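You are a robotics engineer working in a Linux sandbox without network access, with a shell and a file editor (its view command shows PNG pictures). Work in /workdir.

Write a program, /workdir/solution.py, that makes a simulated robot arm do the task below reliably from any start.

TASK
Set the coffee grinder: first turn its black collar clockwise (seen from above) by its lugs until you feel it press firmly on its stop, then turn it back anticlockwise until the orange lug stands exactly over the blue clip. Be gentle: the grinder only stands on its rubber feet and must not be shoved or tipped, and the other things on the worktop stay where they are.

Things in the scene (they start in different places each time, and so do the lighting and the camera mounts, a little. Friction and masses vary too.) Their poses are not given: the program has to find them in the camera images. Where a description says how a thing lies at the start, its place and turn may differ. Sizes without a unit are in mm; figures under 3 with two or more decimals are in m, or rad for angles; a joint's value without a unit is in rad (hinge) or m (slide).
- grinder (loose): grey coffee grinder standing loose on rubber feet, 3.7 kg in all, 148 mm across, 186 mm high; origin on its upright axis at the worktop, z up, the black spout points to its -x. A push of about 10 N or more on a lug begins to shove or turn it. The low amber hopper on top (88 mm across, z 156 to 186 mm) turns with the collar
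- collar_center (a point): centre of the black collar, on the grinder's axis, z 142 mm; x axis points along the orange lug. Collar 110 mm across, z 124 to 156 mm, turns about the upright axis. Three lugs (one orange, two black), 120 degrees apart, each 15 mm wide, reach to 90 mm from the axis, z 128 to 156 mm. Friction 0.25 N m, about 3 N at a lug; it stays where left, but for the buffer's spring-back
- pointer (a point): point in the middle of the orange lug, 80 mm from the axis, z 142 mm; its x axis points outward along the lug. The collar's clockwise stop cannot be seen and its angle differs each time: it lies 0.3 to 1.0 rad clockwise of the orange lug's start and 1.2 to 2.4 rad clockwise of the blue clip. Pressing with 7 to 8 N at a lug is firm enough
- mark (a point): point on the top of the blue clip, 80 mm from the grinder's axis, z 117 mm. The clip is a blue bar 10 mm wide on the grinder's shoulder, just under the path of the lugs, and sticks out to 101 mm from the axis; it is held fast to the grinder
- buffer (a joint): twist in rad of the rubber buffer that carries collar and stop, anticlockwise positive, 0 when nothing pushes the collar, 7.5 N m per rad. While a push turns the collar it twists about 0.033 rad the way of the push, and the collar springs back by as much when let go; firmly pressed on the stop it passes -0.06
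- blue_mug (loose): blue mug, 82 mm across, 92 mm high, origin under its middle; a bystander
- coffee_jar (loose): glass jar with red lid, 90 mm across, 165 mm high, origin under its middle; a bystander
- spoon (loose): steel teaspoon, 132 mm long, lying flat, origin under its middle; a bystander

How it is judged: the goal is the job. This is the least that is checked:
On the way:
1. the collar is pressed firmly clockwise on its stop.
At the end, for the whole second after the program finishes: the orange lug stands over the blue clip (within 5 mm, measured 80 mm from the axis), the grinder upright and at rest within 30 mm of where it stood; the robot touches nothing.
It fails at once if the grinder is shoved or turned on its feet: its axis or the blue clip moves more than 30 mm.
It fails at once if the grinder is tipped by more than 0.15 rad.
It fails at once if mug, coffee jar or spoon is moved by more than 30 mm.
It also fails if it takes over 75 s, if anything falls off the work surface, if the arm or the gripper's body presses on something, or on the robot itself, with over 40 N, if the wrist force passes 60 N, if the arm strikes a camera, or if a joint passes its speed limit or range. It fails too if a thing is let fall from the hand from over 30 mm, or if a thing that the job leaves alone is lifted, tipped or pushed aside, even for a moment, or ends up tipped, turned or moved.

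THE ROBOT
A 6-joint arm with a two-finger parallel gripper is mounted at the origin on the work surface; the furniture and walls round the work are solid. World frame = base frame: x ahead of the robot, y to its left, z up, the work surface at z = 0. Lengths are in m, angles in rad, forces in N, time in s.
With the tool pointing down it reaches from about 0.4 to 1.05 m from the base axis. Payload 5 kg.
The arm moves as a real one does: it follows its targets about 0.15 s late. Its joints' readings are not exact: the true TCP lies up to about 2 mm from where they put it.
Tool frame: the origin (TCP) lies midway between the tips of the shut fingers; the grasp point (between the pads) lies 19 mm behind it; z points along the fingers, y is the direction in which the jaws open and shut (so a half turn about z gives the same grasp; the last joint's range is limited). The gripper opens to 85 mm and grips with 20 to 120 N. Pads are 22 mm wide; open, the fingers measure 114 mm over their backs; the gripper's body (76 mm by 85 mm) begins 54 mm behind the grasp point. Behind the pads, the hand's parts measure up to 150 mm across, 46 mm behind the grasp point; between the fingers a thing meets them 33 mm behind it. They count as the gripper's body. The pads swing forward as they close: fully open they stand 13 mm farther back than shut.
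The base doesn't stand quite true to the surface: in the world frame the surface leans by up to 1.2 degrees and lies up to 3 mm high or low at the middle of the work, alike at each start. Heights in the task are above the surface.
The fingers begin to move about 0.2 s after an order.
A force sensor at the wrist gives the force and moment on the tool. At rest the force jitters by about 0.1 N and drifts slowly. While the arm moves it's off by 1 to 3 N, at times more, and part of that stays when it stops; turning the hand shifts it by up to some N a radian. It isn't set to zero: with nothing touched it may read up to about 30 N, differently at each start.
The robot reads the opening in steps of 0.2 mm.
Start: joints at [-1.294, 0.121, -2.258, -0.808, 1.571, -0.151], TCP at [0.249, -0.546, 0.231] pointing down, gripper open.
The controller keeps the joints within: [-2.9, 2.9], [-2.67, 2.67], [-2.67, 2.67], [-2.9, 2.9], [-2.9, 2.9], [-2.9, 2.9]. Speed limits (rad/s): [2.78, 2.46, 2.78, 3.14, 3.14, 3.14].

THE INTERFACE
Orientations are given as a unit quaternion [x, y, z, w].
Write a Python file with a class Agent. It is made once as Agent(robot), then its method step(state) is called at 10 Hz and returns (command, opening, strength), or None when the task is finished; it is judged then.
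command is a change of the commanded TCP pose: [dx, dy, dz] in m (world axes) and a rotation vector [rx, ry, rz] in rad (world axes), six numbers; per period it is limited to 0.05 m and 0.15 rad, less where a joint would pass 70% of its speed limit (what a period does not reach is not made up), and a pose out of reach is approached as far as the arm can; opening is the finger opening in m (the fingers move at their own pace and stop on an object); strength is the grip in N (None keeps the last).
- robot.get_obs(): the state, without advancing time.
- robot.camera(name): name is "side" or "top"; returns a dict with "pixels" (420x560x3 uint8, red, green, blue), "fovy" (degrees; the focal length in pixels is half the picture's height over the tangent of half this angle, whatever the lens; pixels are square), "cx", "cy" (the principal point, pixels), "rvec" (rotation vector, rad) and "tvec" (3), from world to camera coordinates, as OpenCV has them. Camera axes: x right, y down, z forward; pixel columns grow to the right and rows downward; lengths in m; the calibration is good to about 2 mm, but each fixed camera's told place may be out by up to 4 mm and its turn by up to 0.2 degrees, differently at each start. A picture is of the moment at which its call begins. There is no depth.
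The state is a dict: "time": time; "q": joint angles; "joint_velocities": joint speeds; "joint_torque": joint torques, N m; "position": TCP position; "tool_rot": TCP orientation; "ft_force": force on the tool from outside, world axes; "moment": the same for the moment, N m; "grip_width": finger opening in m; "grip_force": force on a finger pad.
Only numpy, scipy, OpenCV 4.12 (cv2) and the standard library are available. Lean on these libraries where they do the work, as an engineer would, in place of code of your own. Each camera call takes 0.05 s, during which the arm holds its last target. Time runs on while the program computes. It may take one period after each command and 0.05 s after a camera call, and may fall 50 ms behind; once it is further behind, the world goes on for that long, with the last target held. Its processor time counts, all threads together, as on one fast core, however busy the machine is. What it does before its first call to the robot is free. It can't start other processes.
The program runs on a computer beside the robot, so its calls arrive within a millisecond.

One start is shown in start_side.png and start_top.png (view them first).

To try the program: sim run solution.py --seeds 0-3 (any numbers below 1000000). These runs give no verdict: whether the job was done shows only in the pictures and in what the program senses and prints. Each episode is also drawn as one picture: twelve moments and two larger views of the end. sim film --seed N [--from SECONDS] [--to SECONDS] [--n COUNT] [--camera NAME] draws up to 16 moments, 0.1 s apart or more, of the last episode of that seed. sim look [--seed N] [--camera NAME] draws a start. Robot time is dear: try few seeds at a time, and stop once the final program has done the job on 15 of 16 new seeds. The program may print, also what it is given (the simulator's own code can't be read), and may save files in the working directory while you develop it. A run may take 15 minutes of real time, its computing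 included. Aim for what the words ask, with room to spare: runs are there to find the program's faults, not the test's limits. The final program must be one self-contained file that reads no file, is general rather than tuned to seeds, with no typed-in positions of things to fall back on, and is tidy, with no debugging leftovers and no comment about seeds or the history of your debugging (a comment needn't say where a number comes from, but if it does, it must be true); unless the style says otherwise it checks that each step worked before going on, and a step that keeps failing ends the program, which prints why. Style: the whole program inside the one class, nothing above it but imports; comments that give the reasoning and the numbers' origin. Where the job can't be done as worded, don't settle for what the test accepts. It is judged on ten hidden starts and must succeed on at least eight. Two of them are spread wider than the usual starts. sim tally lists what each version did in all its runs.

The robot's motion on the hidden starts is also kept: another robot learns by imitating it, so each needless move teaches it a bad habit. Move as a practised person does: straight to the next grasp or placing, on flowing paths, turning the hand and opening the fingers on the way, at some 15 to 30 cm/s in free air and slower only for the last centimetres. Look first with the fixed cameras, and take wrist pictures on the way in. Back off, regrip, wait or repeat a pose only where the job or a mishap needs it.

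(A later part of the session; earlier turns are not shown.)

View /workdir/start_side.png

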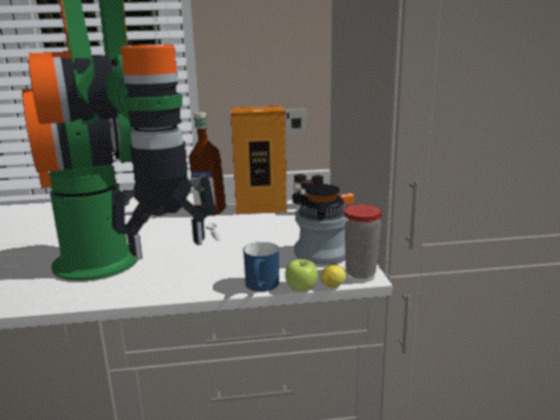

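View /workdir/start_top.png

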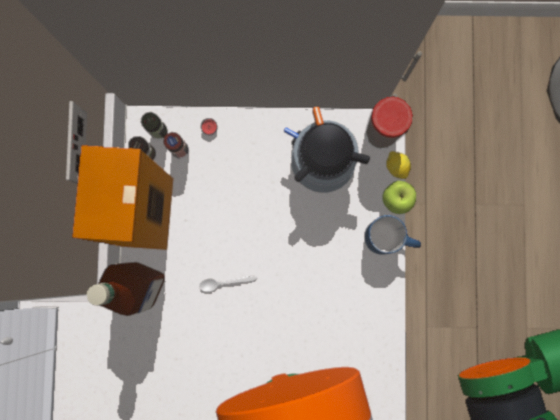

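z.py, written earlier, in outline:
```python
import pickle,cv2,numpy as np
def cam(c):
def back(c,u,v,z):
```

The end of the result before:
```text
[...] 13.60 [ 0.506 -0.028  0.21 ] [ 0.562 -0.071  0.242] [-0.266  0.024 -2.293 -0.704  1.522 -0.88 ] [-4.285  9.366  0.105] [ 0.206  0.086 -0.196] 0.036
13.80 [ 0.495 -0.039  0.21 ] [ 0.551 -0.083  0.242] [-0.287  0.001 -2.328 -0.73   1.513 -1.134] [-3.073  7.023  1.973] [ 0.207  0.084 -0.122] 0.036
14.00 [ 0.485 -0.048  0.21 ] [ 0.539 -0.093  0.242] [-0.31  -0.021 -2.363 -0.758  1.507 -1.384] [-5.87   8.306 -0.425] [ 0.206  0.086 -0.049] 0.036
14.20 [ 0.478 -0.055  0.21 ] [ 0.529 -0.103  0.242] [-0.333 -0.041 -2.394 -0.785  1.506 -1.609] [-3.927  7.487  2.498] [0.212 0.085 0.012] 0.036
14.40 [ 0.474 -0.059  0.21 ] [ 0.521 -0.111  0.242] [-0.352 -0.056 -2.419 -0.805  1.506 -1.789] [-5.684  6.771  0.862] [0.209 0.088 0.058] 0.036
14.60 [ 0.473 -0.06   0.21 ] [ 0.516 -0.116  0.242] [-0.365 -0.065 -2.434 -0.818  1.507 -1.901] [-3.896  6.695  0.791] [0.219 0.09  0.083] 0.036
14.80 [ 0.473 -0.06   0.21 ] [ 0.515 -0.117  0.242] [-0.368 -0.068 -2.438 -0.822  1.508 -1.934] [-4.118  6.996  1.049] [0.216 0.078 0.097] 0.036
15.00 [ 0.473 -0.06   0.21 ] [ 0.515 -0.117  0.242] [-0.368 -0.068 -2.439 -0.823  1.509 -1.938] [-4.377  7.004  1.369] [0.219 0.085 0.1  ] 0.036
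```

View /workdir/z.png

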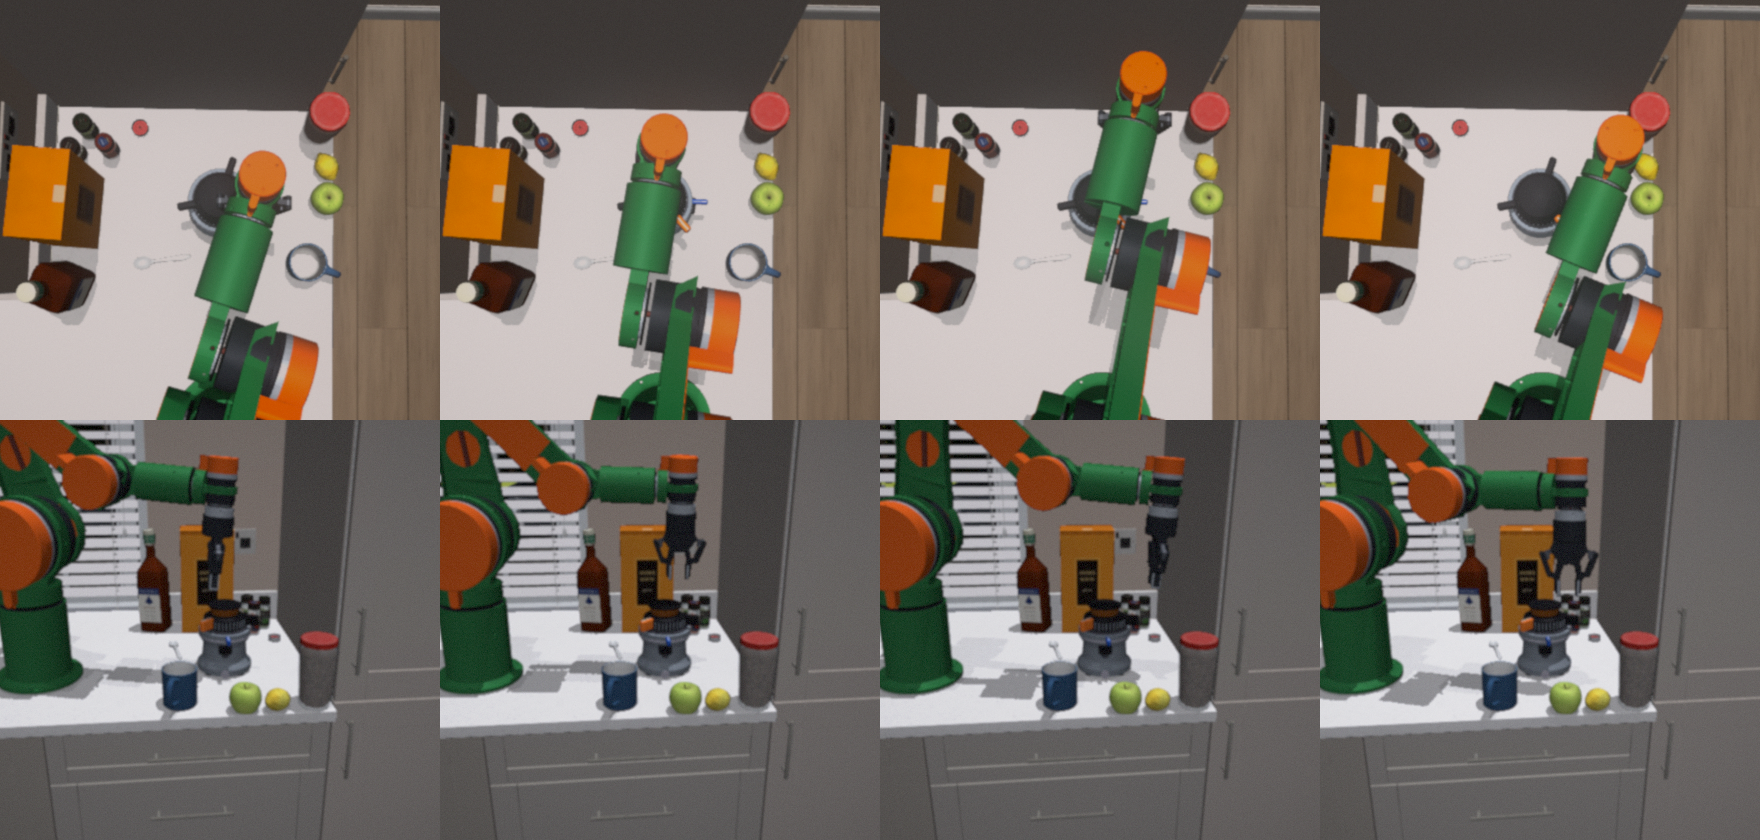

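```bash
cd /workdir; cat > kin.py <<'E'
import pickle,numpy as np
from scipy.spatial.transform import Rotation as Ro
from scipy.optimize import least_squares
np.set_printoptions(precision=4,suppress=True,linewidth=200)
log,im=pickle.load(open('probe.pkl','rb'))
Q=np.array([l[0]['q'] for l in log]);P=np.array([l[0]['position'] for l in log]);Z=Ro.from_quat([l[0]['tool_rot'] for l in log]).as_matrix()[:,:,2]
def fk(x):
    d1,a2,a3,d5,L,o=x
    q1,q2,q3,q4=Q[:,:4].T
    r=a2*np.sin(q2)+a3*np.sin(q2-q3)+d5*np.sin(q2-q3+q4); z=d1+a2*np.cos(q2)+a3*np.cos(q2-q3)+d5*np.cos(q2-q3+q4)
    return np.c_[r*np.cos(q1)-o*np.sin(q1),r*np.sin(q1)+o*np.cos(q1),z]+L*Z
r=least_squares(lambda x:(fk(x)-P).ravel(),[.3,.6,.5,.2,.35,.09]);print(r.x,np.abs(r.fun).max())
for st,p,y in log[55:75]: print('%.2f'%st['time'],p,st['position'],st['joint_velocities'],st['ft_force'])
E
python3 kin.py
cat > vis.py <<'E'
import cv2, numpy as np
from scipy.ndimage import gaussian_filter1d
from scipy.optimize import least_squares
class V:
    @staticmethod
    def unit(a): return np.stack([np.cos(a), np.sin(a)], -1)
    def load(self,c):
        self.R=cv2.Rodrigues(c['rvec'])[0]; self.t=c['tvec']; self.eye=-self.R.T@self.t
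        self.f=c['pixels'].shape[0]/2/np.tan(np.radians(c['fovy'])/2); self.pp=np.array([c['cx'],c['cy']])
        p=c['pixels'].astype(np.float32); r,g,b=cv2.split(p)
        self.ch={'black':-p.max(2),'orange':r-b,'blue':b-r}; self.px=p
    def sample(self,im,xy,z):
        q=np.concatenate([xy,np.full(xy.shape[:-1]+(1,),z)],-1)@self.R.T+self.t
        uv=(q[...,:2]/q[...,2:]*self.f+self.pp).astype(np.float32)
        return cv2.remap(im,uv,None,cv2.INTER_CUBIC,borderMode=cv2.BORDER_REPLICATE)
    def bar(self,col,c,a,r0,r1,z,w,h,search):
        u,t=self.unit(a),self.unit(a+np.pi/2); ds=.00025
        s=np.arange(-search-.016,search+.016,ds); r=np.linspace(r0,r1,10)
        prof=self.sample(self.ch[col],c+r[:,None,None]*u+s[None,:,None]*t,z).mean(0)
        g=gaussian_filter1d(prof,.001/ds,order=1)/ds*.001
        ew=w+h*abs((c+r.mean()*u-self.eye[:2])@t)/(self.eye[2]-z)
        wd=s[None,:]-s[:,None]; mid=(s[None,:]+s[:,None])/2
        gl,gr=np.maximum(g,0)[:,None],np.maximum(-g,0)[None,:]
        sc=np.where((abs(wd-ew)<.005)&(abs(mid)<search),gl*gr,0)
        i,j=np.unravel_index(sc.argmax(),sc.shape)
        return mid[i,j],wd[i,j]-ew,min(g[i],-g[j]),ew-w
E
cat > tv.py <<'E'
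from vis import *; import pickle; from z import cen,back
np.set_printoptions(precision=1,suppress=True,linewidth=200)
for s in range(16):
    d=pickle.load(open(f'data/s{s}.pkl','rb'));v=V();v.load(d['top'])
    c=back(d['top'],cen[s][0]/1.5+130,cen[s][1]/1.5+40,.186)[:2]
    A=np.arange(0,2*np.pi,.02)
    th=A[gaussian_filter1d(v.sample(v.ch['orange'],c+np.linspace(.062,.085,8)[:,None,None]*v.unit(A),.142).mean(0),3,mode='wrap').argmax()]
    cl=A[gaussian_filter1d(v.sample(v.ch['blue'],c+np.linspace(.075,.098,8)[:,None,None]*v.unit(A),.112).mean(0),3,mode='wrap').argmax()]
    for it in range(3):
        m=[v.bar(['orange','black','black'][k],c,th+k*2*np.pi/3,.063,.083,.142,.015,.028,.008) for k in range(3)]
        J=np.array([[*v.unit(th+k*2*np.pi/3+np.pi/2),.073] for k in range(3)])
        dx=np.linalg.solve(J,[x[0] for x in m]); c=c+dx[:2]; th+=dx[2]
    b=v.bar('blue',c,cl,.076,.096,.112,.010,.010,.008); cl+=b[0]/.086
    b1=v.bar('blue',c,cl,.074,.082,.112,.010,.010,.008);b2=v.bar('blue',c,cl,.091,.098,.112,.010,.010,.008)
    # collar circle
    A=np.arange(0,2*np.pi,.05); rr=np.arange(.046,.068,.00025)
    pr=v.sample(v.ch['black'],c+rr[:,None,None]*v.unit(A),.14)
    e=rr[gaussian_filter1d(pr,4,axis=0,order=1).argmin(0)]
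    sl=(c-v.eye[:2])/(v.eye[2]-.14)
    ok=np.abs((A-th+np.pi/3)%(2*np.pi/3)-np.pi/3)>.25
    U=v.unit(A)[ok]
    f=least_squares(lambda x:(U@x[:2]+x[2]+x[3]*abs(U@sl)-e[ok])*1000,[0,0,.055,.016],loss='soft_l1',f_scale=.5)
    print(s,c*1000,'%.2f %.2f'%(th,(cl-th)%(2*np.pi)),*[np.array(x[1:])*[1000,1,1000] for x in m+[b]],np.array([b1[0],b2[0]])*1000,'circ',f.x*1000,f.fun.std().round(2))
E
python3 tv.py
```

```text
[0.3491 0.4156 0.4133 0.2575 0.2315 0.0903] 3.885780586188048e-16
5.80 [ 0.3482 -0.1891  0.223 ] [ 0.377  -0.2966  0.2585] [ 0.3407 -0.2166 -0.1837  0.0322  0.0006  0.0415] [-5.42    7.8366  1.5791]
5.90 [ 0.354  -0.166   0.2215] [ 0.382  -0.2769  0.2573] [ 0.3883 -0.2225 -0.1858  0.0354 -0.0016  0.0619] [-3.6102  8.4898  1.0778]
6.00 [ 0.36   -0.1425  0.22  ] [ 0.3873 -0.2556  0.256 ] [ 0.432  -0.2162 -0.1771  0.0363  0.0002  0.0808] [-3.9806  8.5752  0.6974]
6.10 [ 0.366  -0.119   0.2185] [ 0.393  -0.2331  0.2547] [ 0.4677 -0.1938 -0.1609  0.0331  0.0013  0.1008] [-6.0999  7.3746  2.4357]
6.20 [ 0.3718 -0.0959  0.217 ] [ 0.3989 -0.21    0.2534] [ 0.4926 -0.1625 -0.1382  0.0228  0.0105  0.1211] [-5.9486  9.1784  2.1751]
6.30 [ 0.3775 -0.0738  0.2156] [ 0.4048 -0.1865  0.252 ] [ 0.51   -0.121  -0.111   0.0106  0.0101  0.1359] [-4.241   7.863   1.4287]
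6.40 [ 0.3827 -0.053   0.2143] [ 0.4107 -0.1633  0.2506] [ 0.513  -0.0756 -0.0841 -0.0025  0.008   0.1468] [-4.6431  9.4733  1.329 ]
6.50 [ 0.3875 -0.0342  0.2131] [ 0.4161 -0.1406  0.2489] [ 0.5009 -0.0304 -0.0593 -0.0148  0.0105  0.1506] [-4.4778  8.8089  0.613 ]
6.60 [ 0.3917 -0.0178  0.2121] [ 0.4214 -0.1193  0.2475] [ 0.4767  0.0038 -0.0334 -0.0411  0.0102  0.1471] [-4.4383  5.8296 -0.1684]
6.70 [ 0.3951 -0.0041  0.2112] [ 0.4264 -0.0997  0.2467] [ 0.4367  0.0337 -0.0099 -0.0476  0.0081  0.1381] [-4.5166  9.4757 -0.376 ]
6.80 [0.3978 0.0062 0.2106] [ 0.4308 -0.0821  0.2457] [ 0.3842  0.0605  0.0028 -0.0537  0.0081  0.1215] [-3.0844  8.3862  2.758 ]
6.90 [0.3994 0.0127 0.2101] [ 0.434 -0.067  0.244] [ 0.3164  0.0727 -0.0001 -0.0493  0.0068  0.1009] [-4.1356  6.6901  1.1989]
7.00 [0.4   0.015 0.21 ] [ 0.4363 -0.0549  0.2422] [ 0.2329  0.0727  0.0092 -0.0455  0.0111  0.0777] [-4.955   8.1195  1.1973]
7.10 [0.4   0.015 0.21 ] [ 0.4386 -0.0471  0.2415] [ 0.134   0.0637  0.031  -0.0323  0.0069  0.048 ] [-4.6698  8.8893  1.3348]
7.20 [0.4   0.015 0.21 ] [ 0.4403 -0.0435  0.2414] [ 0.0493  0.0328  0.0194 -0.012   0.0038  0.0241] [-3.6723  8.0449  0.6962]
7.30 [0.4   0.015 0.21 ] [ 0.4409 -0.0427  0.2415] [ 0.0014  0.0021  0.0025 -0.0052  0.001   0.0075] [-4.1844  8.0083  1.4106]
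7.40 [0.4   0.015 0.21 ] [ 0.441  -0.0426  0.2416] [-0.0005 -0.0002  0.0019 -0.0019  0.0026  0.0025] [-4.028   7.9446  1.2634]
7.50 [0.4005 0.0155 0.21  ] [ 0.4411 -0.0426  0.2416] [ 0.0017 -0.0007  0.0001 -0.0001  0.0016  0.0005] [-4.3002  7.8359  0.9127]
7.70 [0.402  0.0171 0.21  ] [ 0.4413 -0.0422  0.2419] [ 0.0069 -0.0002  0.003  -0.0014  0.0036  0.0469] [-3.9989  8.089   1.3597]
7.80 [0.4044 0.0196 0.21  ] [ 0.4418 -0.0417  0.2422] [ 0.0154  0.0146  0.0152 -0.0056  0.0128  0.1858] [-4.3732  7.7804  1.2185]
0 [545.3 123.9] 4.92 1.12 [-4.4 27.2  5.4] [-2.5 35.5  2.3] [-1.7 14.5  3.2] [-0.9 19.   0.9] [0.1 0. ] circ [-4.1 -2.  57.3 10.4] 2.81
1 [464.7 119.7] 4.48 0.99 [-3.4 33.5  2.9] [-1.5 33.2  0.7] [-2.1 17.6  3.6] [-1.3 18.4  1.3] [-0.1  0. ] circ [ 1.3  2.8 55.7 53.2] 2.38
2 [448.5 -86.1] 5.55 1.44 [-1.8 35.4  0.3] [-2.8 31.7  3.8] [-2.  16.1  3.5] [-1.7 18.   1.4] [0.1 0.1] circ [-2.5  1.4 56.7 13.2] 2.24
3 [469.2 -36.7] 4.21 1.36 [-3.8 33.2  3.8] [-1.1 31.1  1.6] [ 0.1 19.9  2.2] [-0.4 16.2  0.4] [0. 0.] circ [-2.2  1.3 56.7 14.1] 2.29
4 [588.5  33.7] 4.65 0.79 [-4.9 33.2  6.1] [-2.8 30.4  2.8] [-1.3 16.8  3.3] [-1.8 21.9  1.5] [-0.1  0. ] circ [-4.7 -0.1 56.4 14.1] 0.52
5 [564.1  -6. ] 0.18 1.41 [-3.3 35.   2. ] [-1.7 15.7  4. ] [-3.2 29.7  6. ] [-1.6 17.1  2.1] [-0.1  0. ] circ [-3.7  1.2 57.1 10.5] 2.35
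6 [480.1  15.1] 3.89 0.82 [-2.8 27.3  2.8] [-0.8 24.   1.1] [-1.9 20.6  3.9] [-0.6 16.5  1.4] [0.1 0. ] circ [-3.1 -0.1 57.9  7.8] 0.71
7 [566.9  73.7] 3.81 1.84 [-3.1 35.6  3.1] [-1.8 30.1  2.6] [-2.9 20.1  5.6] [-1.2 18.1  1.2] [-0.1  0. ] circ [-3.8 -0.3 57.1 11.6] 0.5
8 [509.2  38.4] 5.68 0.89 [-3.1 37.1  2.6] [-2.9 33.2  4.9] [-0.8 16.   2.3] [-0.8 18.2  0.6] [-0.2  0.3] circ [-3.5 -0.7 57.8  6.9] 2.29
9 [511.8 115.2] 3.39 1.00 [ 0.  39.2  0.5] [-2.8 32.1  4.8] [-2.8 32.5  4.3] [-1.3 18.3  1.5] [-0.1  0.1] circ [-4.2 -1.8 56.9 15.2] 1.45
10 [549.3 111.6] 2.02 0.81 [-4.8 21.5  5.6] [-0.8 11.1  3.6] [-1.5 26.8  2. ] [-0.5 15.9  1.2] [ 0.3 -0.2] circ [-0.1 -2.2 62.8  0.7] 2.97
11 [520.   -4.1] 1.42 1.93 [-5.  29.7  5.2] [-1.2 12.7  2.7] [-2.  35.7  2.5] [ 0.1 18.3  0.7] [0.  0.1] circ [-3.9 -0.7 57.8  7.4] 4.58
12 [516.3  20.5] 3.35 0.97 [-1.3 38.6  1.3] [-2.4 33.9  3.4] [-3.2 32.9  4.7] [-1.6 21.6  1.6] [ 0.  -0.1] circ [-3.3 -0.3 57.1  9.4] 0.95
13 [597.9 -28.3] 2.85 1.60 [-0.7 31.8  0.7] [-2.6 28.   5.9] [-2.7 29.1  5.2] [-1.5 14.4  2.2] [ 0.1 -0.1] circ [-4.1  0.1 57.8 12. ] 1.89
14 [596.2   0.9] 3.73 0.91 [-3.9 36.5  4.4] [-1.9 23.6  2.4] [-3.1 18.8  6.8] [-1.9 18.5  2.4] [0.1 0. ] circ [-4.   1.2 57.6 11.1] 3.1
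15 [512.  144.4] 0.28 0.73 [-2.  29.4  1.2] [-1.9 19.4  5.4] [-0.9 12.9  4.1] [-1.2 23.8  0.9] [-0.1  0.1] circ [-3.2 -1.7 57.8  9.1] 2.35
```

```bash
cd /workdir; cat > ov.py <<'E'
from vis import *; import pickle; from z import proj
S={4:(.5885,.0337,4.65,.79),13:(.5979,-.0283,2.85,1.6),14:(.5962,.0009,3.73,.91),2:(.4485,-.0861,5.55,1.44)}
ims=[]
for s,(x,y,th,dl) in S.items():
  row=[]
  for cam in('top','side'):
    c=pickle.load(open(f'data/s{s}.pkl','rb'))[cam]
    u,v=proj(c,[x,y,.14]).astype(int); K=8; H=55
    im=c['pixels'][v-H:v+H,u-H:u+H,::-1]; im=(255*(im/255)**.6).astype(np.uint8)
    im=cv2.resize(im,None,fx=K,fy=K,interpolation=cv2.INTER_CUBIC)
    def dr(P,col): cv2.polylines(im,[((proj(c,P)-[u-H,v-H]+.5)*K).astype(np.int32)],True,col,1)
    A=np.arange(0,6.3,.05)
    for r,z in((.055,.124),(.055,.156),(.044,.186),(.074,.005)): dr(np.c_[x+r*np.cos(A),y+r*np.sin(A),A*0+z],(0,255,0))
    for k in range(3):
      a=th+k*2.0944
      for z,col in((.128,(255,255,0)),(.156,(0,0,255))): dr([[*(np.array([x,y])+r*V.unit(a)+t*V.unit(a+1.5708)),z] for r,t in((.055,-.0075),(.09,-.0075),(.09,.0075),(.055,.0075))],col)
    a=th+dl
    dr([[*(np.array([x,y])+r*V.unit(a)+t*V.unit(a+1.5708)),.117] for r,t in((.07,-.005),(.101,-.005),(.101,.005),(.07,.005))],(0,255,255))
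    row.append(im)
  ims.append(np.vstack(row))
cv2.imwrite('z.png',np.hstack(ims[:2]));cv2.imwrite('z2.png',np.hstack(ims[2:]))
E
python3 ov.py
```

View /workdir/z.png

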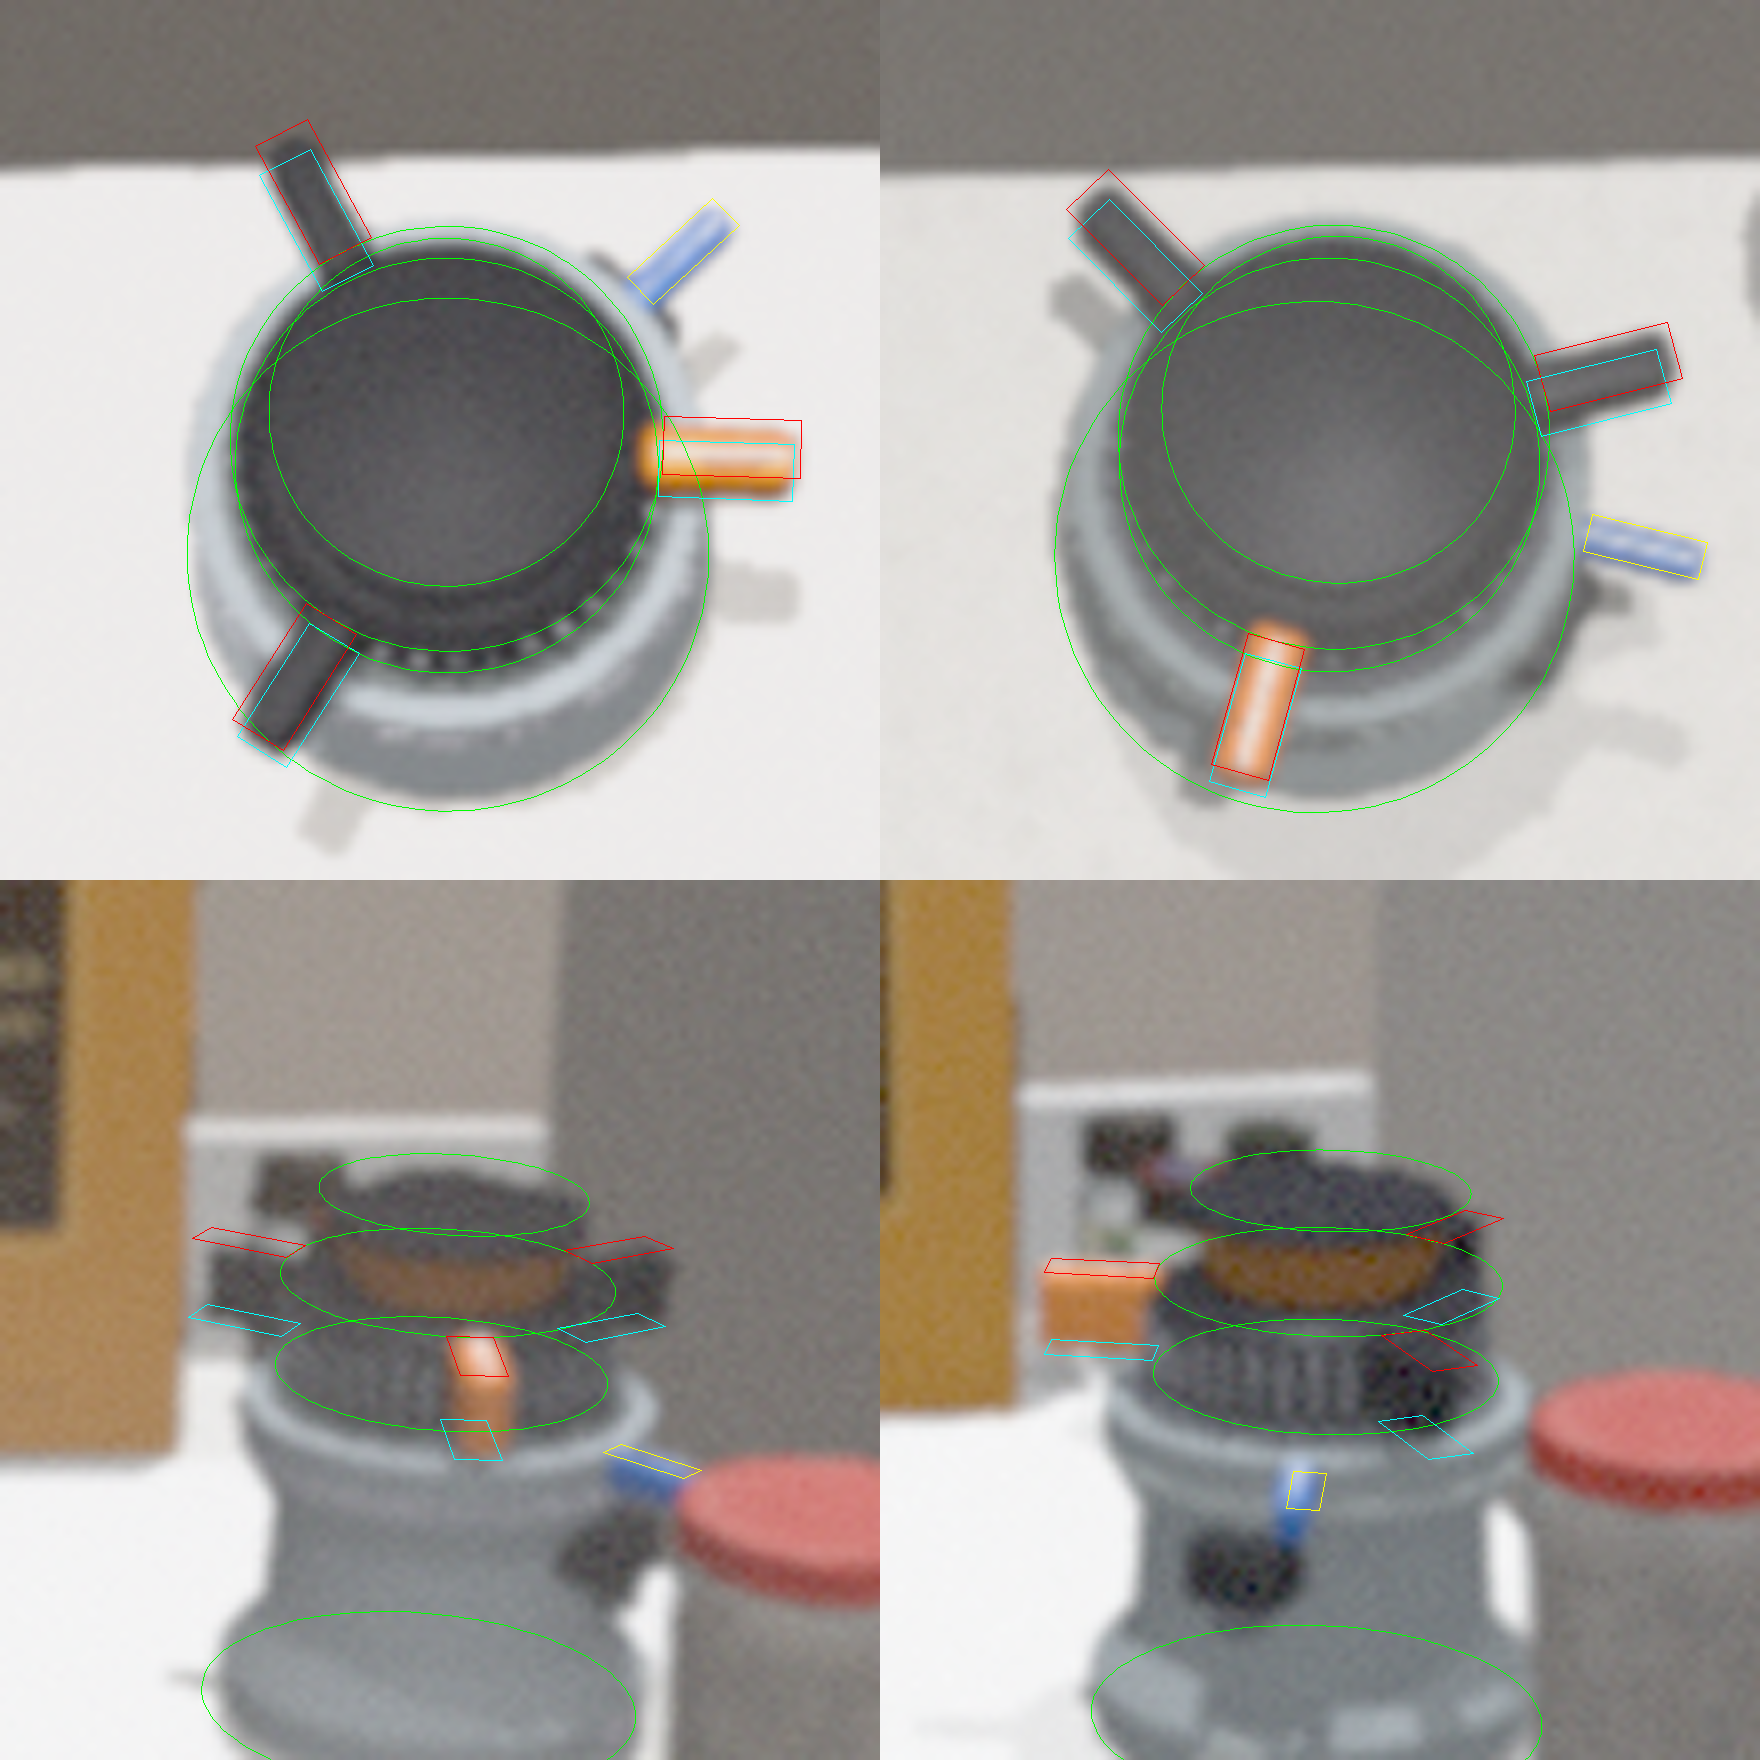

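```bash
cd /workdir; cat > solution.py <<'E'
import cv2
import numpy as np
from scipy.ndimage import distance_transform_edt, gaussian_filter1d, map_coordinates
from scipy.spatial.transform import Rotation


class Agent:
    """Sets the grinder with the half-open jaws astride one lug.

    The lug is never gripped: one pad pushes it clockwise and the other pushes it
    back, so an error in the grinder's position only makes the lug slide along the
    pad and cannot drag the grinder. The stop is found by force. The way back is
    steered by the top camera, which watches the lugs the arm does not hide.

    Angles are about the grinder's axis, anticlockwise from world x. Lug 0 is the
    orange one; lug k stands k * 120 degrees anticlockwise of it.
    """

    # The grinder, from the task's description (m, rad, N).
    PITCH = 2 * np.pi / 3
    LUG_Z, LUG_WIDTH = 0.142, 0.015
    CLIP_Z, CLIP_WIDTH = 0.112, 0.010     # middle of the bar, whose top is at 117 mm
    POINTER_R = 0.080
    SPRING_BACK = 0.033
    SLIDING_FORCE = 3.0
    PRESS_FORCE = 7.3                     # 7 to 8 N is firm, 10 N shoves the grinder

    # The hand on the lug.
    HAND_R = 0.076        # the 22 mm pads cover 65 to 87 mm, 10 mm clear of the collar
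    HAND_Z = 0.136        # tips 20 mm down the lug, 12 mm above the shoulder
    CLEAR_Z = 0.205       # tips 19 mm above the hopper
    OPENING = 0.034       # 9.5 mm to either side of the lug, for camera and arm errors
    STRENGTH = 60.0
    CONTACT_R = 0.086     # the hand leads the lug, so the pad's outer edge pushes
    PLAY = (OPENING - LUG_WIDTH) / 2 / CONTACT_R      # hand's lead on the lug, rad
    STIFFNESS = 7.5 / CONTACT_R                       # buffer: N at the pad per rad

    # The arm, fitted to logged joint angles and TCP poses.
    SHOULDER_Z, ARM_LINK, WRIST_LINK, TOOL_LENGTH, SIDE_OFFSET = 0.349, 0.414, 0.2575, 0.2315, 0.090

    DT = 0.1
    TOLERANCE = 0.003     # accepted in the last picture; the task allows 5 mm

    class Failure(Exception):
        """A step did not work and the job cannot go on."""

    def __init__(self, robot):
        self.robot = robot
        self.state = None
        self.job = self.run()

    def step(self, state):
        self.state = state
        try:
            command = next(self.job, None)
        except self.Failure as failure:
            print("Giving up:", failure)
            return None
        return None if command is None else (command, self.OPENING, self.STRENGTH)

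    # ------------------------------------------------------------------ the job

    def run(self):
        self.adopt_pose()
        self.survey()
        self.choose_lug()
        yield from self.straddle()
        try:
            yield from self.press_on_stop()
            yield from self.set_on_clip()
        except self.Failure:
            yield from self.withdraw()
            raise

    def straddle(self):
        """Fly to the chosen lug and come down with a finger on either side of it."""
        for _ in range(3):
            self.angle = self.collar + self.lug * self.PITCH
            if (yield from self.fly(*self.hand_pose(self.angle), land=True)):
                return
            print("The hand did not get astride the lug; looking again.")
            yield from self.withdraw()
            yield from self.step_aside()
            self.survey()
        raise self.Failure("the fingers cannot be brought down beside the lug")

    def press_on_stop(self):
        """Turn clockwise until the push rises above the sliding friction, then press."""
        speed = 0.2
        limit = self.angle - self.PLAY - 1.0 - 0.25
        zero = np.array(self.state["ft_force"])
        pushes = []
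        while True:
            yield self.turn_hand(-speed * self.DT)
            pushes.append((self.state["ft_force"] - zero)[:2] @ self.tangent(self.hand_angle()))
            sliding = np.median(pushes[-12:-3]) if len(pushes) > 16 else self.SLIDING_FORCE
            if len(pushes) > 8 and pushes[-1] > sliding + 2.0:
                break
            if self.angle < limit:
                raise self.Failure("no stop was felt")
        rest = self.PRESS_FORCE - self.SLIDING_FORCE - (pushes[-1] - sliding)
        yield self.turn_hand(self.hand_angle() - rest / self.STIFFNESS - self.angle)
        for _ in range(6):
            yield self.turn_hand(0)

    def set_on_clip(self):
        """Push the orange lug over the clip, let go, and check; correct it if need be."""
        direction = 1
        for _ in range(4):
            yield from self.push_to_clip(direction)
            yield from self.withdraw(-direction * self.PLAY)
            if not self.track(self.clip):
                yield from self.step_aside()
                if not self.track(self.clip):
                    raise self.Failure("no lug is seen near where it should stand")
            error = self.collar - self.clip
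            if abs(error) * self.POINTER_R < self.TOLERANCE:
                print(f"Set: the orange lug is {error * self.POINTER_R * 1000:+.1f} mm from the clip.")
                return
            direction = -np.sign(error)
            yield from self.straddle()
        raise self.Failure("the orange lug does not stay over the clip")

    def push_to_clip(self, direction):
        """Turn in one stroke until the lug is past the clip by the buffer's spring-back.

        The collar's angle is the hand's plus an offset, which holds the errors of
        camera and arm; pictures taken as the stroke slows down measure it.
        """
        nominal = -self.lug * self.PITCH - direction * self.PLAY
        offsets, speed, start = [], 0.0, self.angle
        offset = nominal
        for tick in range(150):
            left = direction * (self.clip + direction * self.SPRING_BACK - offset - self.angle)
            if left < 0.002:
                break
            hand = self.hand_angle()
            pushing = direction * (hand - start) > 2 * self.PLAY + 0.15
            if pushing and 0.03 < left < 0.55 and tick % 2 == 0 and self.track(hand + offset):
                offsets.append(self.collar - hand)
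                offset = np.median(offsets[-3:])
            speed = min(speed + 0.15, 1.0, 2.2 * left + 0.08)
            yield self.turn_hand(direction * min(speed * self.DT, left))
        yield self.turn_hand(0)
        yield self.turn_hand(0)

    # ------------------------------------------------------------------- motion

    def adopt_pose(self):
        """Take the measured pose as the commanded one; true when the arm is at rest."""
        self.position = np.array(self.state["position"])
        self.rotation = Rotation.from_quat(self.state["tool_rot"])

    def command(self, position, rotation):
        change = np.r_[position - self.position, (rotation * self.rotation.inv()).as_rotvec()]
        self.position, self.rotation = position, rotation
        return change

    def hand_pose(self, angle, z=HAND_Z):
        """Pose astride a lug at this angle: jaws tangential, hand leaning in to the axis."""
        rotation = Rotation.from_euler("zyz", [np.pi * self.flip, np.pi - self.lean, angle])
        return np.r_[self.centre + self.HAND_R * self.radial(angle), z], rotation

    def hand_angle(self):
        """The measured angle of the hand, on the same turn as the commanded one."""
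        x, y = self.state["position"][:2] - self.centre
        return self.angle + self.wrap(np.arctan2(y, x) - self.angle)

    def turn_hand(self, change):
        self.angle += change
        return self.command(*self.hand_pose(self.angle))

    def fly(self, goal, rotation, land=False):
        """Swing round the base to the goal, the descent blended into the swing's end.

        A straight line would cut through the zone near the base that is out of reach.
        Returns whether the hand arrived without touching anything.
        """
        start, first = self.position, self.rotation
        polar = [np.array([np.hypot(*p[:2]), np.arctan2(p[1], p[0])]) for p in (start, goal)]
        # Yaw is unwound through the last joint's range, which need not be the short way.
        yaws = [a[1] + self.wrap(self.yaw(r) - a[1]) for a, r in zip(polar, (first, rotation))]
        tilts = [(Rotation.from_rotvec([0, 0, -y]) * r) for y, r in zip(yaws, (first, rotation))]
        tilt = (tilts[1] * tilts[0].inv()).as_rotvec()
        # The eased profile peaks at 1.5 times its mean: 0.33 m/s and 1.5 rad/s.
        swing = max(np.linalg.norm((goal - start)[:2]) / 0.22, abs(yaws[1] - yaws[0]), 0.3)
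        descent, overlap = (1.0, 0.3) if land else (0.0, 0.0)
        cruise = self.CLEAR_Z if land else goal[2]
        forces = []
        for t in np.arange(self.DT, swing + descent - overlap + self.DT, self.DT):
            s = self.ease(t / swing)
            down = self.ease((t - swing + overlap) / descent) if land else 0.0
            radius, azimuth = polar[0] + s * (polar[1] - polar[0])
            z = start[2] + s * (cruise - start[2]) + down * (goal[2] - cruise)
            turn = Rotation.from_rotvec([0, 0, yaws[0] + s * (yaws[1] - yaws[0])])
            yield self.command(np.r_[radius * self.radial(azimuth), z],
                               turn * Rotation.from_rotvec(s * tilt) * tilts[0])
            forces.append(self.state["ft_force"][2])
            # Moving shifts the reading by up to 3 N; a finger landing on a lug gives far more.
            if down > 0.3 and forces[-1] - np.median(forces[-8:]) > 7.0:
                return False
        yield self.command(goal, rotation)
        return np.linalg.norm(self.state["position"] - goal) < 0.006

    def withdraw(self, release=0.0):
        """Ease the pad off the lug by the angle given while rising clear of the grinder."""
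        z, start = self.position[2], self.angle
        for t in np.arange(1, 10) * self.DT:
            self.angle = start + release * self.ease(t / 0.5)
            rise = self.ease((t - 0.1) / 0.7)
            yield self.command(*self.hand_pose(self.angle, z + rise * (self.CLEAR_Z - z)))

    def step_aside(self):
        """Swing the arm out of the top camera's view of the grinder, towards its start."""
        turn = Rotation.from_rotvec([0, 0, -0.45])
        yield from self.fly(turn.apply(self.position), turn * self.rotation)
        yield self.command(self.position, self.rotation)

    # ----------------------------------------------------------------- planning

    def choose_lug(self):
        """Pick the lug, the hand's lean and which way round it is, for the whole sweep.

        Leaning in to the axis keeps the hand off walls and the elbow within its range
        on the near side, but hides more of the grinder, so it is used sparingly.
        """
        room = self.room_map()
        low = max(self.collar - 1.0, self.clip - 2.4) - self.PLAY - 0.08
        high = self.clip + self.PLAY + self.SPRING_BACK
        plans = []
        for self.lug in range(3):
            sweep = np.linspace(low, high, 15) + self.lug * self.PITCH
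            for self.lean in np.arange(0, 0.29, 0.04):
                for self.flip in (0, 1):
                    plans.append((self.plan_cost(sweep, room), self.lug, self.lean, self.flip))
        _, self.lug, self.lean, self.flip = min(plans)

    def plan_cost(self, sweep, room):
        """Cost of a sweep of hand angles: limits and walls first, then view, then ease."""
        tips = np.c_[self.centre + self.HAND_R * self.radial(sweep), np.full(len(sweep), self.HAND_Z)]
        up = np.c_[-np.sin(self.lean) * self.radial(sweep), np.full(len(sweep), np.cos(self.lean))]
        wrist = tips + self.TOOL_LENGTH * up
        reach = np.hypot(*wrist.T[:2])
        base = np.arctan2(wrist[:, 1], wrist[:, 0]) - np.arcsin(self.SIDE_OFFSET / reach)
        pitch = np.arctan2(np.sum(up[:, :2] * self.radial(base), axis=1), up[:, 2])
        span = np.hypot(np.sqrt(reach ** 2 - self.SIDE_OFFSET ** 2) - self.WRIST_LINK * np.cos(pitch),
                        wrist[:, 2] + self.WRIST_LINK * np.sin(pitch) - self.SHOULDER_Z)
        elbow = 2 * np.arccos(np.minimum(span / (2 * self.ARM_LINK), 1))
        roll = np.unwrap(self.wrap(base - sweep - np.pi * (1 - self.flip)))
        roll -= 2 * np.pi * np.round(roll.mean() / (2 * np.pi))

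        # Knuckles, body and wrist as discs: (height above the tips, sideways, radius).
        gap = min(room((tips + h * up)[:, :2] + side * self.tangent(sweep)).min() - radius
                  for h, side, radius in ((0.07, 0.05, 0.025), (0.07, -0.05, 0.025),
                                          (0.09, 0, 0.043), (0.29, 0, 0.05)))

        # How far the sight line to the best of the free lugs passes from the wrist link.
        view = 0.0
        for k in (1, 2):
            lug = np.r_[self.centre + 0.075 * self.radial(sweep[-1] - self.PLAY + k * self.PITCH), self.LUG_Z]
            sight = lug + (self.eye - lug) * (wrist[-1, 2] - lug[2]) / (self.eye[2] - lug[2])
            apart, along = (sight - wrist[-1])[:2], self.radial(base[-1])
            view = max(view, np.linalg.norm(apart - min(apart @ along, 0) * along))

        # The joints' limits are 2.67 (elbow) and 2.9 (roll).
        return (300 * max(elbow.max() - 2.60, 0) + 100 * max(np.abs(roll).max() - 2.75, 0)
                + 500 * max(0.025 - gap, 0) + 100 * max(0.075 - view, 0)
                + 4 * self.lean + 0.2 * np.abs(roll).mean())

    def room_map(self):
        """Distance over the worktop to walls and bulky things, as a function of place.

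        They show as large patches less than half as bright as the white worktop, which
        shadows are not. Patches under 12 cm across are things lower than the hand.
        """
        cell, half = 0.004, 100
        steps = np.arange(-half, half + 1) * cell
        grid = self.centre + np.stack(np.meshgrid(steps, steps, indexing="ij"), axis=-1)
        light = self.sample(self.pixels.min(axis=2), grid, 0.0)
        dark = light < 0.48 * np.percentile(light, 85)
        for z in (0.0, 0.06, 0.124):
            scale = self.eye[2] / (self.eye[2] - z)
            middle = self.eye[:2] + scale * (self.centre - self.eye[:2])
            dark &= np.linalg.norm(grid - middle, axis=-1) > 0.072 * scale
        disc = cv2.getStructuringElement(cv2.MORPH_ELLIPSE, (31, 31))
        distance = cell * distance_transform_edt(cv2.morphologyEx(dark.astype(np.uint8), cv2.MORPH_OPEN, disc) == 0)
        return lambda xy: map_coordinates(distance, ((xy - self.centre) / cell + half).T, order=1)

    # ------------------------------------------------------------------- vision

    def look(self):
        """Take a top picture and make a channel for each colour in which it is bright."""
        camera = self.robot.camera("top")
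        self.pixels = camera["pixels"].astype(np.float32)
        self.view = cv2.Rodrigues(np.asarray(camera["rvec"]))[0], np.asarray(camera["tvec"])
        self.eye = -self.view[0].T @ self.view[1]
        self.focal = len(self.pixels) / 2 / np.tan(np.radians(camera["fovy"]) / 2)
        self.principal = np.array([camera["cx"], camera["cy"]])
        red, green, blue = cv2.split(self.pixels)
        self.channels = {"black": 255 - np.maximum(np.maximum(red, green), blue),
                         "orange": np.clip(red - blue, 0, 90), "blue": np.clip(blue - red, 0, 60)}

    def sample(self, image, xy, z):
        """The image's values at a 2-D array of places on the level z."""
        points = np.dstack([xy, np.full(xy.shape[:2], z)]) @ self.view[0].T + self.view[1]
        pixels = points[..., :2] / points[..., 2:] * self.focal + self.principal
        return cv2.remap(image, pixels.astype(np.float32), None, cv2.INTER_CUBIC,
                         borderMode=cv2.BORDER_REPLICATE)

    def survey(self):
        """Find the grinder's axis and the angles of collar and clip."""
        for _ in range(3):
            self.look()
            if any(self.fit_collar(centre) for centre in self.dark_discs()):
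                self.find_clip()
                return
        raise self.Failure("the grinder's collar with its three lugs is not found")

    def dark_discs(self):
        """Places of the best matches to a black disc of the collar's size, best first."""
        radius = 0.055 * self.focal / (self.eye[2] - self.LUG_Z)
        half = int(1.6 * radius)
        distance = np.hypot(*np.mgrid[-half:half + 1, -half:half + 1])
        disc, ring = distance < radius, (distance > 1.2 * radius) & (distance < half)
        kernel = (disc / disc.sum() - ring / ring.sum()).astype(np.float32)
        score = cv2.filter2D(self.channels["black"], -1, kernel)
        for _ in range(5):
            pixel = cv2.minMaxLoc(score)[3]
            cv2.circle(score, pixel, int(radius), 0, -1)
            ray = self.view[0].T @ np.r_[(pixel - self.principal) / self.focal, 1]
            yield (self.eye + ray * (self.LUG_Z - self.eye[2]) / ray[2])[:2]

    def ring(self, colour, centre, inner, outer, z):
        """Angles all round the axis, and the colour's mean between two radii at each."""
        angles = np.arange(0, 2 * np.pi, np.pi / 180)
        places = centre + np.linspace(inner, outer, 8)[:, None, None] * self.radial(angles)
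        return angles, gaussian_filter1d(self.sample(self.channels[colour], places, z).mean(axis=0), 3, mode="wrap")

    def fit_collar(self, centre):
        """Refine a rough centre: the three lugs' middle lines fix axis and angle."""
        angles, orange = self.ring("orange", centre, 0.060, 0.085, self.LUG_Z)
        _, black = self.ring("black", centre, 0.065, 0.085, self.LUG_Z)
        # Other orange things may be near, but have no black lugs 120 degrees to either side.
        collar = angles[np.argmax(orange * np.minimum(np.roll(black, 120), np.roll(black, -120)))]
        for search in (0.014, 0.006, 0.004):
            lugs = collar + np.arange(3) * self.PITCH
            shifts = [self.lug_shift(k, centre, lugs[k], search) for k in range(3)]
            if None in shifts:
                return False
            change = np.linalg.solve(np.c_[self.tangent(lugs), np.full(3, 0.073)], shifts)
            centre, collar = centre + change[:2], collar + change[2]
        self.centre, self.collar = centre, collar
        return True

    def find_clip(self):
        """The clip stands 0.2 to 2.1 rad anticlockwise of the orange lug's start."""
        angles, blue = self.ring("blue", self.centre, 0.076, 0.099, self.CLIP_Z)
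        ahead = (angles - self.collar) % (2 * np.pi)
        blue = np.where((ahead > 0.1) & (ahead < 2.25), blue, 0)
        self.clip = self.collar + ahead[np.argmax(blue)]
        shift = self.bar_shift("blue", self.centre, self.clip, (0.076, 0.096), 0.008)
        if shift is None:
            raise self.Failure("the blue clip is not found")
        self.clip += shift / 0.086

    def track(self, expected):
        """Measure the collar's angle on the lugs the hand is not on; False if none shows."""
        self.look()
        shifts = [self.lug_shift(k, self.centre, expected + k * self.PITCH, 0.012)
                  for k in range(3) if k != self.lug]
        shifts = [shift for shift in shifts if shift is not None]
        if shifts:
            self.collar = expected + np.mean(shifts) / 0.073
        return bool(shifts)

    def lug_shift(self, lug, centre, angle, search):
        return self.bar_shift("black" if lug else "orange", centre, angle, (0.063, 0.083), search)

    def bar_shift(self, colour, centre, angle, radii, search):
        """How far a lug or the clip lies anticlockwise of this angle (m); None if unseen.

        It is the middle between two opposite edges the bar's width apart. Seen aslant,
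        a bar looks wider by its flank, which is less than its height for the rounding.
        """
        z, width, flank = ((self.CLIP_Z, self.CLIP_WIDTH, 0.0) if colour == "blue"
                           else (self.LUG_Z, self.LUG_WIDTH, 0.014))
        step = 0.00025
        across = np.arange(-search - 0.014, search + 0.014, step)
        line = centre + np.linspace(*radii, 10)[:, None] * self.radial(angle)
        profile = self.sample(self.channels[colour], line[:, None] + across[:, None] * self.tangent(angle), z)
        slope = gaussian_filter1d(profile.mean(axis=0), 4, order=1) * 4       # levels per mm
        width += flank * abs((centre - self.eye[:2]) @ self.tangent(angle)) / (self.eye[2] - z)
        apart, middle = across - across[:, None], (across + across[:, None]) / 2
        score = np.maximum(slope, 0)[:, None] * np.maximum(-slope, 0)
        score[(np.abs(apart - width) > 0.005) | (np.abs(middle) > search)] = 0
        i, j = np.unravel_index(score.argmax(), score.shape)
        if score[i, j] == 0 or min(slope[i], -slope[j]) < 5 or abs(apart[i, j] - width) > 0.003:
            return None
        return middle[i, j]

    # ------------------------------------------------------------------ helpers

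    @staticmethod
    def radial(angle):
        return np.stack([np.cos(angle), np.sin(angle)], axis=-1)

    @staticmethod
    def tangent(angle):
        return np.stack([-np.sin(angle), np.cos(angle)], axis=-1)

    @staticmethod
    def wrap(angle):
        return (angle + np.pi) % (2 * np.pi) - np.pi

    @staticmethod
    def yaw(rotation):
        x, y, _ = rotation.apply([1, 0, 0])
        return np.arctan2(y, x)

    @staticmethod
    def ease(u):
        u = np.clip(u, 0, 1)
        return u * u * (3 - 2 * u)
E
cat > off.py <<'E'
import pickle,sys,time,glob,numpy as np,cv2
from solution import Agent
from z import proj,cam
class Rb:
    def __init__(s,d): s.d=d
    def camera(s,n): return s.d[n]
ims=[]
for s in range(16):
    d=pickle.load(open(f'data/s{s}.pkl','rb'));a=Agent(Rb(d));t=time.process_time()
    try: a.survey()
    except Exception as e: print(s,e);continue
    t1=time.process_time();a.choose_lug();t2=time.process_time()
    room=a.room_map()
    low = max(a.collar - 1.0, a.clip - 2.4) - a.PLAY - 0.08;high = a.clip + a.PLAY + a.SPRING_BACK
    sw=np.linspace(low,high,15)+a.lug*a.PITCH
    p,R=a.hand_pose(a.collar+a.lug*a.PITCH)
    print(s,(a.centre*1000).round(1),'%.3f %.3f'%(a.collar,a.clip-a.collar),a.lug,a.lean,a.flip,'cost %.2f'%a.plan_cost(sw,room),'yaw %.2f'%a.yaw(R),R.apply([0,0,1]).round(2),'t %.3f %.3f'%(t1-t,t2-t1))
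    im=d['top']['pixels'][:,:,::-1].copy()
    g=np.stack(np.meshgrid(*[np.arange(-.3,.3,.004)]*2),-1).reshape(-1,2)+a.centre
    for u,v in proj(d['top'],np.c_[g,0*g[:,0]])[room(g)<.001].astype(int):
        if 0<=v<420 and 0<=u<560: im[v,u]=(255,0,255)
    cv2.polylines(im,[proj(d['top'],np.c_[a.centre+.076*a.radial(sw),0*sw+.14]).astype(np.int32)],False,(0,255,0),2)
    ims.append(im[30:330,90:470])
cv2.imwrite('z.png',np.vstack([np.hstack(ims[i:i+4]) for i in range(0,len(ims)//4*4,4)]))
E
python3 off.py
```

View /workdir/z.png

```text
0 [544.8 123.8] 4.912 1.130 1 0.0 1 cost 0.15 yaw 0.72 [ 0.  0. -1.] t 0.031 0.033
1 [464.6 119.8] 4.478 0.983 1 0.0 1 cost 0.11 yaw 0.29 [ 0.  0. -1.] t 0.023 0.034
2 [448.5 -86.1] 5.546 1.439 1 0.28 0 cost 24.18 yaw -1.78 [ 0.06  0.27 -0.96] t 0.023 0.029
3 [469.1 -36.5] 4.209 1.362 1 0.0 1 cost 9.57 yaw 0.02 [ 0.  0. -1.] t 0.024 0.029
4 [588.4  33.7] 4.649 0.790 2 0.0 0 cost 0.16 yaw -0.59 [-0.  0. -1.] t 0.025 0.032
5 [564.2  -6.1] 0.177 1.416 1 0.0 0 cost 0.18 yaw -0.87 [-0.  0. -1.] t 0.031 0.030
6 [480.2  15.2] 3.893 0.818 1 0.0 1 cost 0.11 yaw -0.30 [ 0. -0. -1.] t 0.031 0.031
7 [566.8  73.8] 3.807 1.841 2 0.0 0 cost 0.21 yaw -1.43 [-0.  0. -1.] t 0.034 0.033
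8 [509.1  38.3] 5.676 0.893 0 0.0 1 cost 0.13 yaw -0.61 [ 0. -0. -1.] t 0.030 0.031
9 [511.8 115.1] 3.396 0.995 1 0.04 1 cost 0.33 yaw -0.79 [ 0.03 -0.03 -1.  ] t 0.035 0.032
10 [548.7 111.4] 2.021 0.802 2 0.0 1 cost 0.11 yaw -0.07 [ 0. -0. -1.] t 0.035 0.033
11 [519.8  -4.1] 1.418 1.926 2 0.0 1 cost 0.13 yaw -0.68 [ 0. -0. -1.] t 0.032 0.032
12 [516.3  20.5] 3.353 0.965 1 0.04 1 cost 0.31 yaw -0.84 [ 0.03 -0.03 -1.  ] t 0.033 0.034
13 [598.  -28.3] 2.852 1.599 0 0.0 0 cost 0.17 yaw -0.29 [-0.  0. -1.] t 0.032 0.032
14 the grinder's collar with its three lugs is not found
15 [512.  144.3] 0.276 0.731 0 0.0 1 cost 0.10 yaw 0.28 [ 0.  0. -1.] t 0.028 0.029
```

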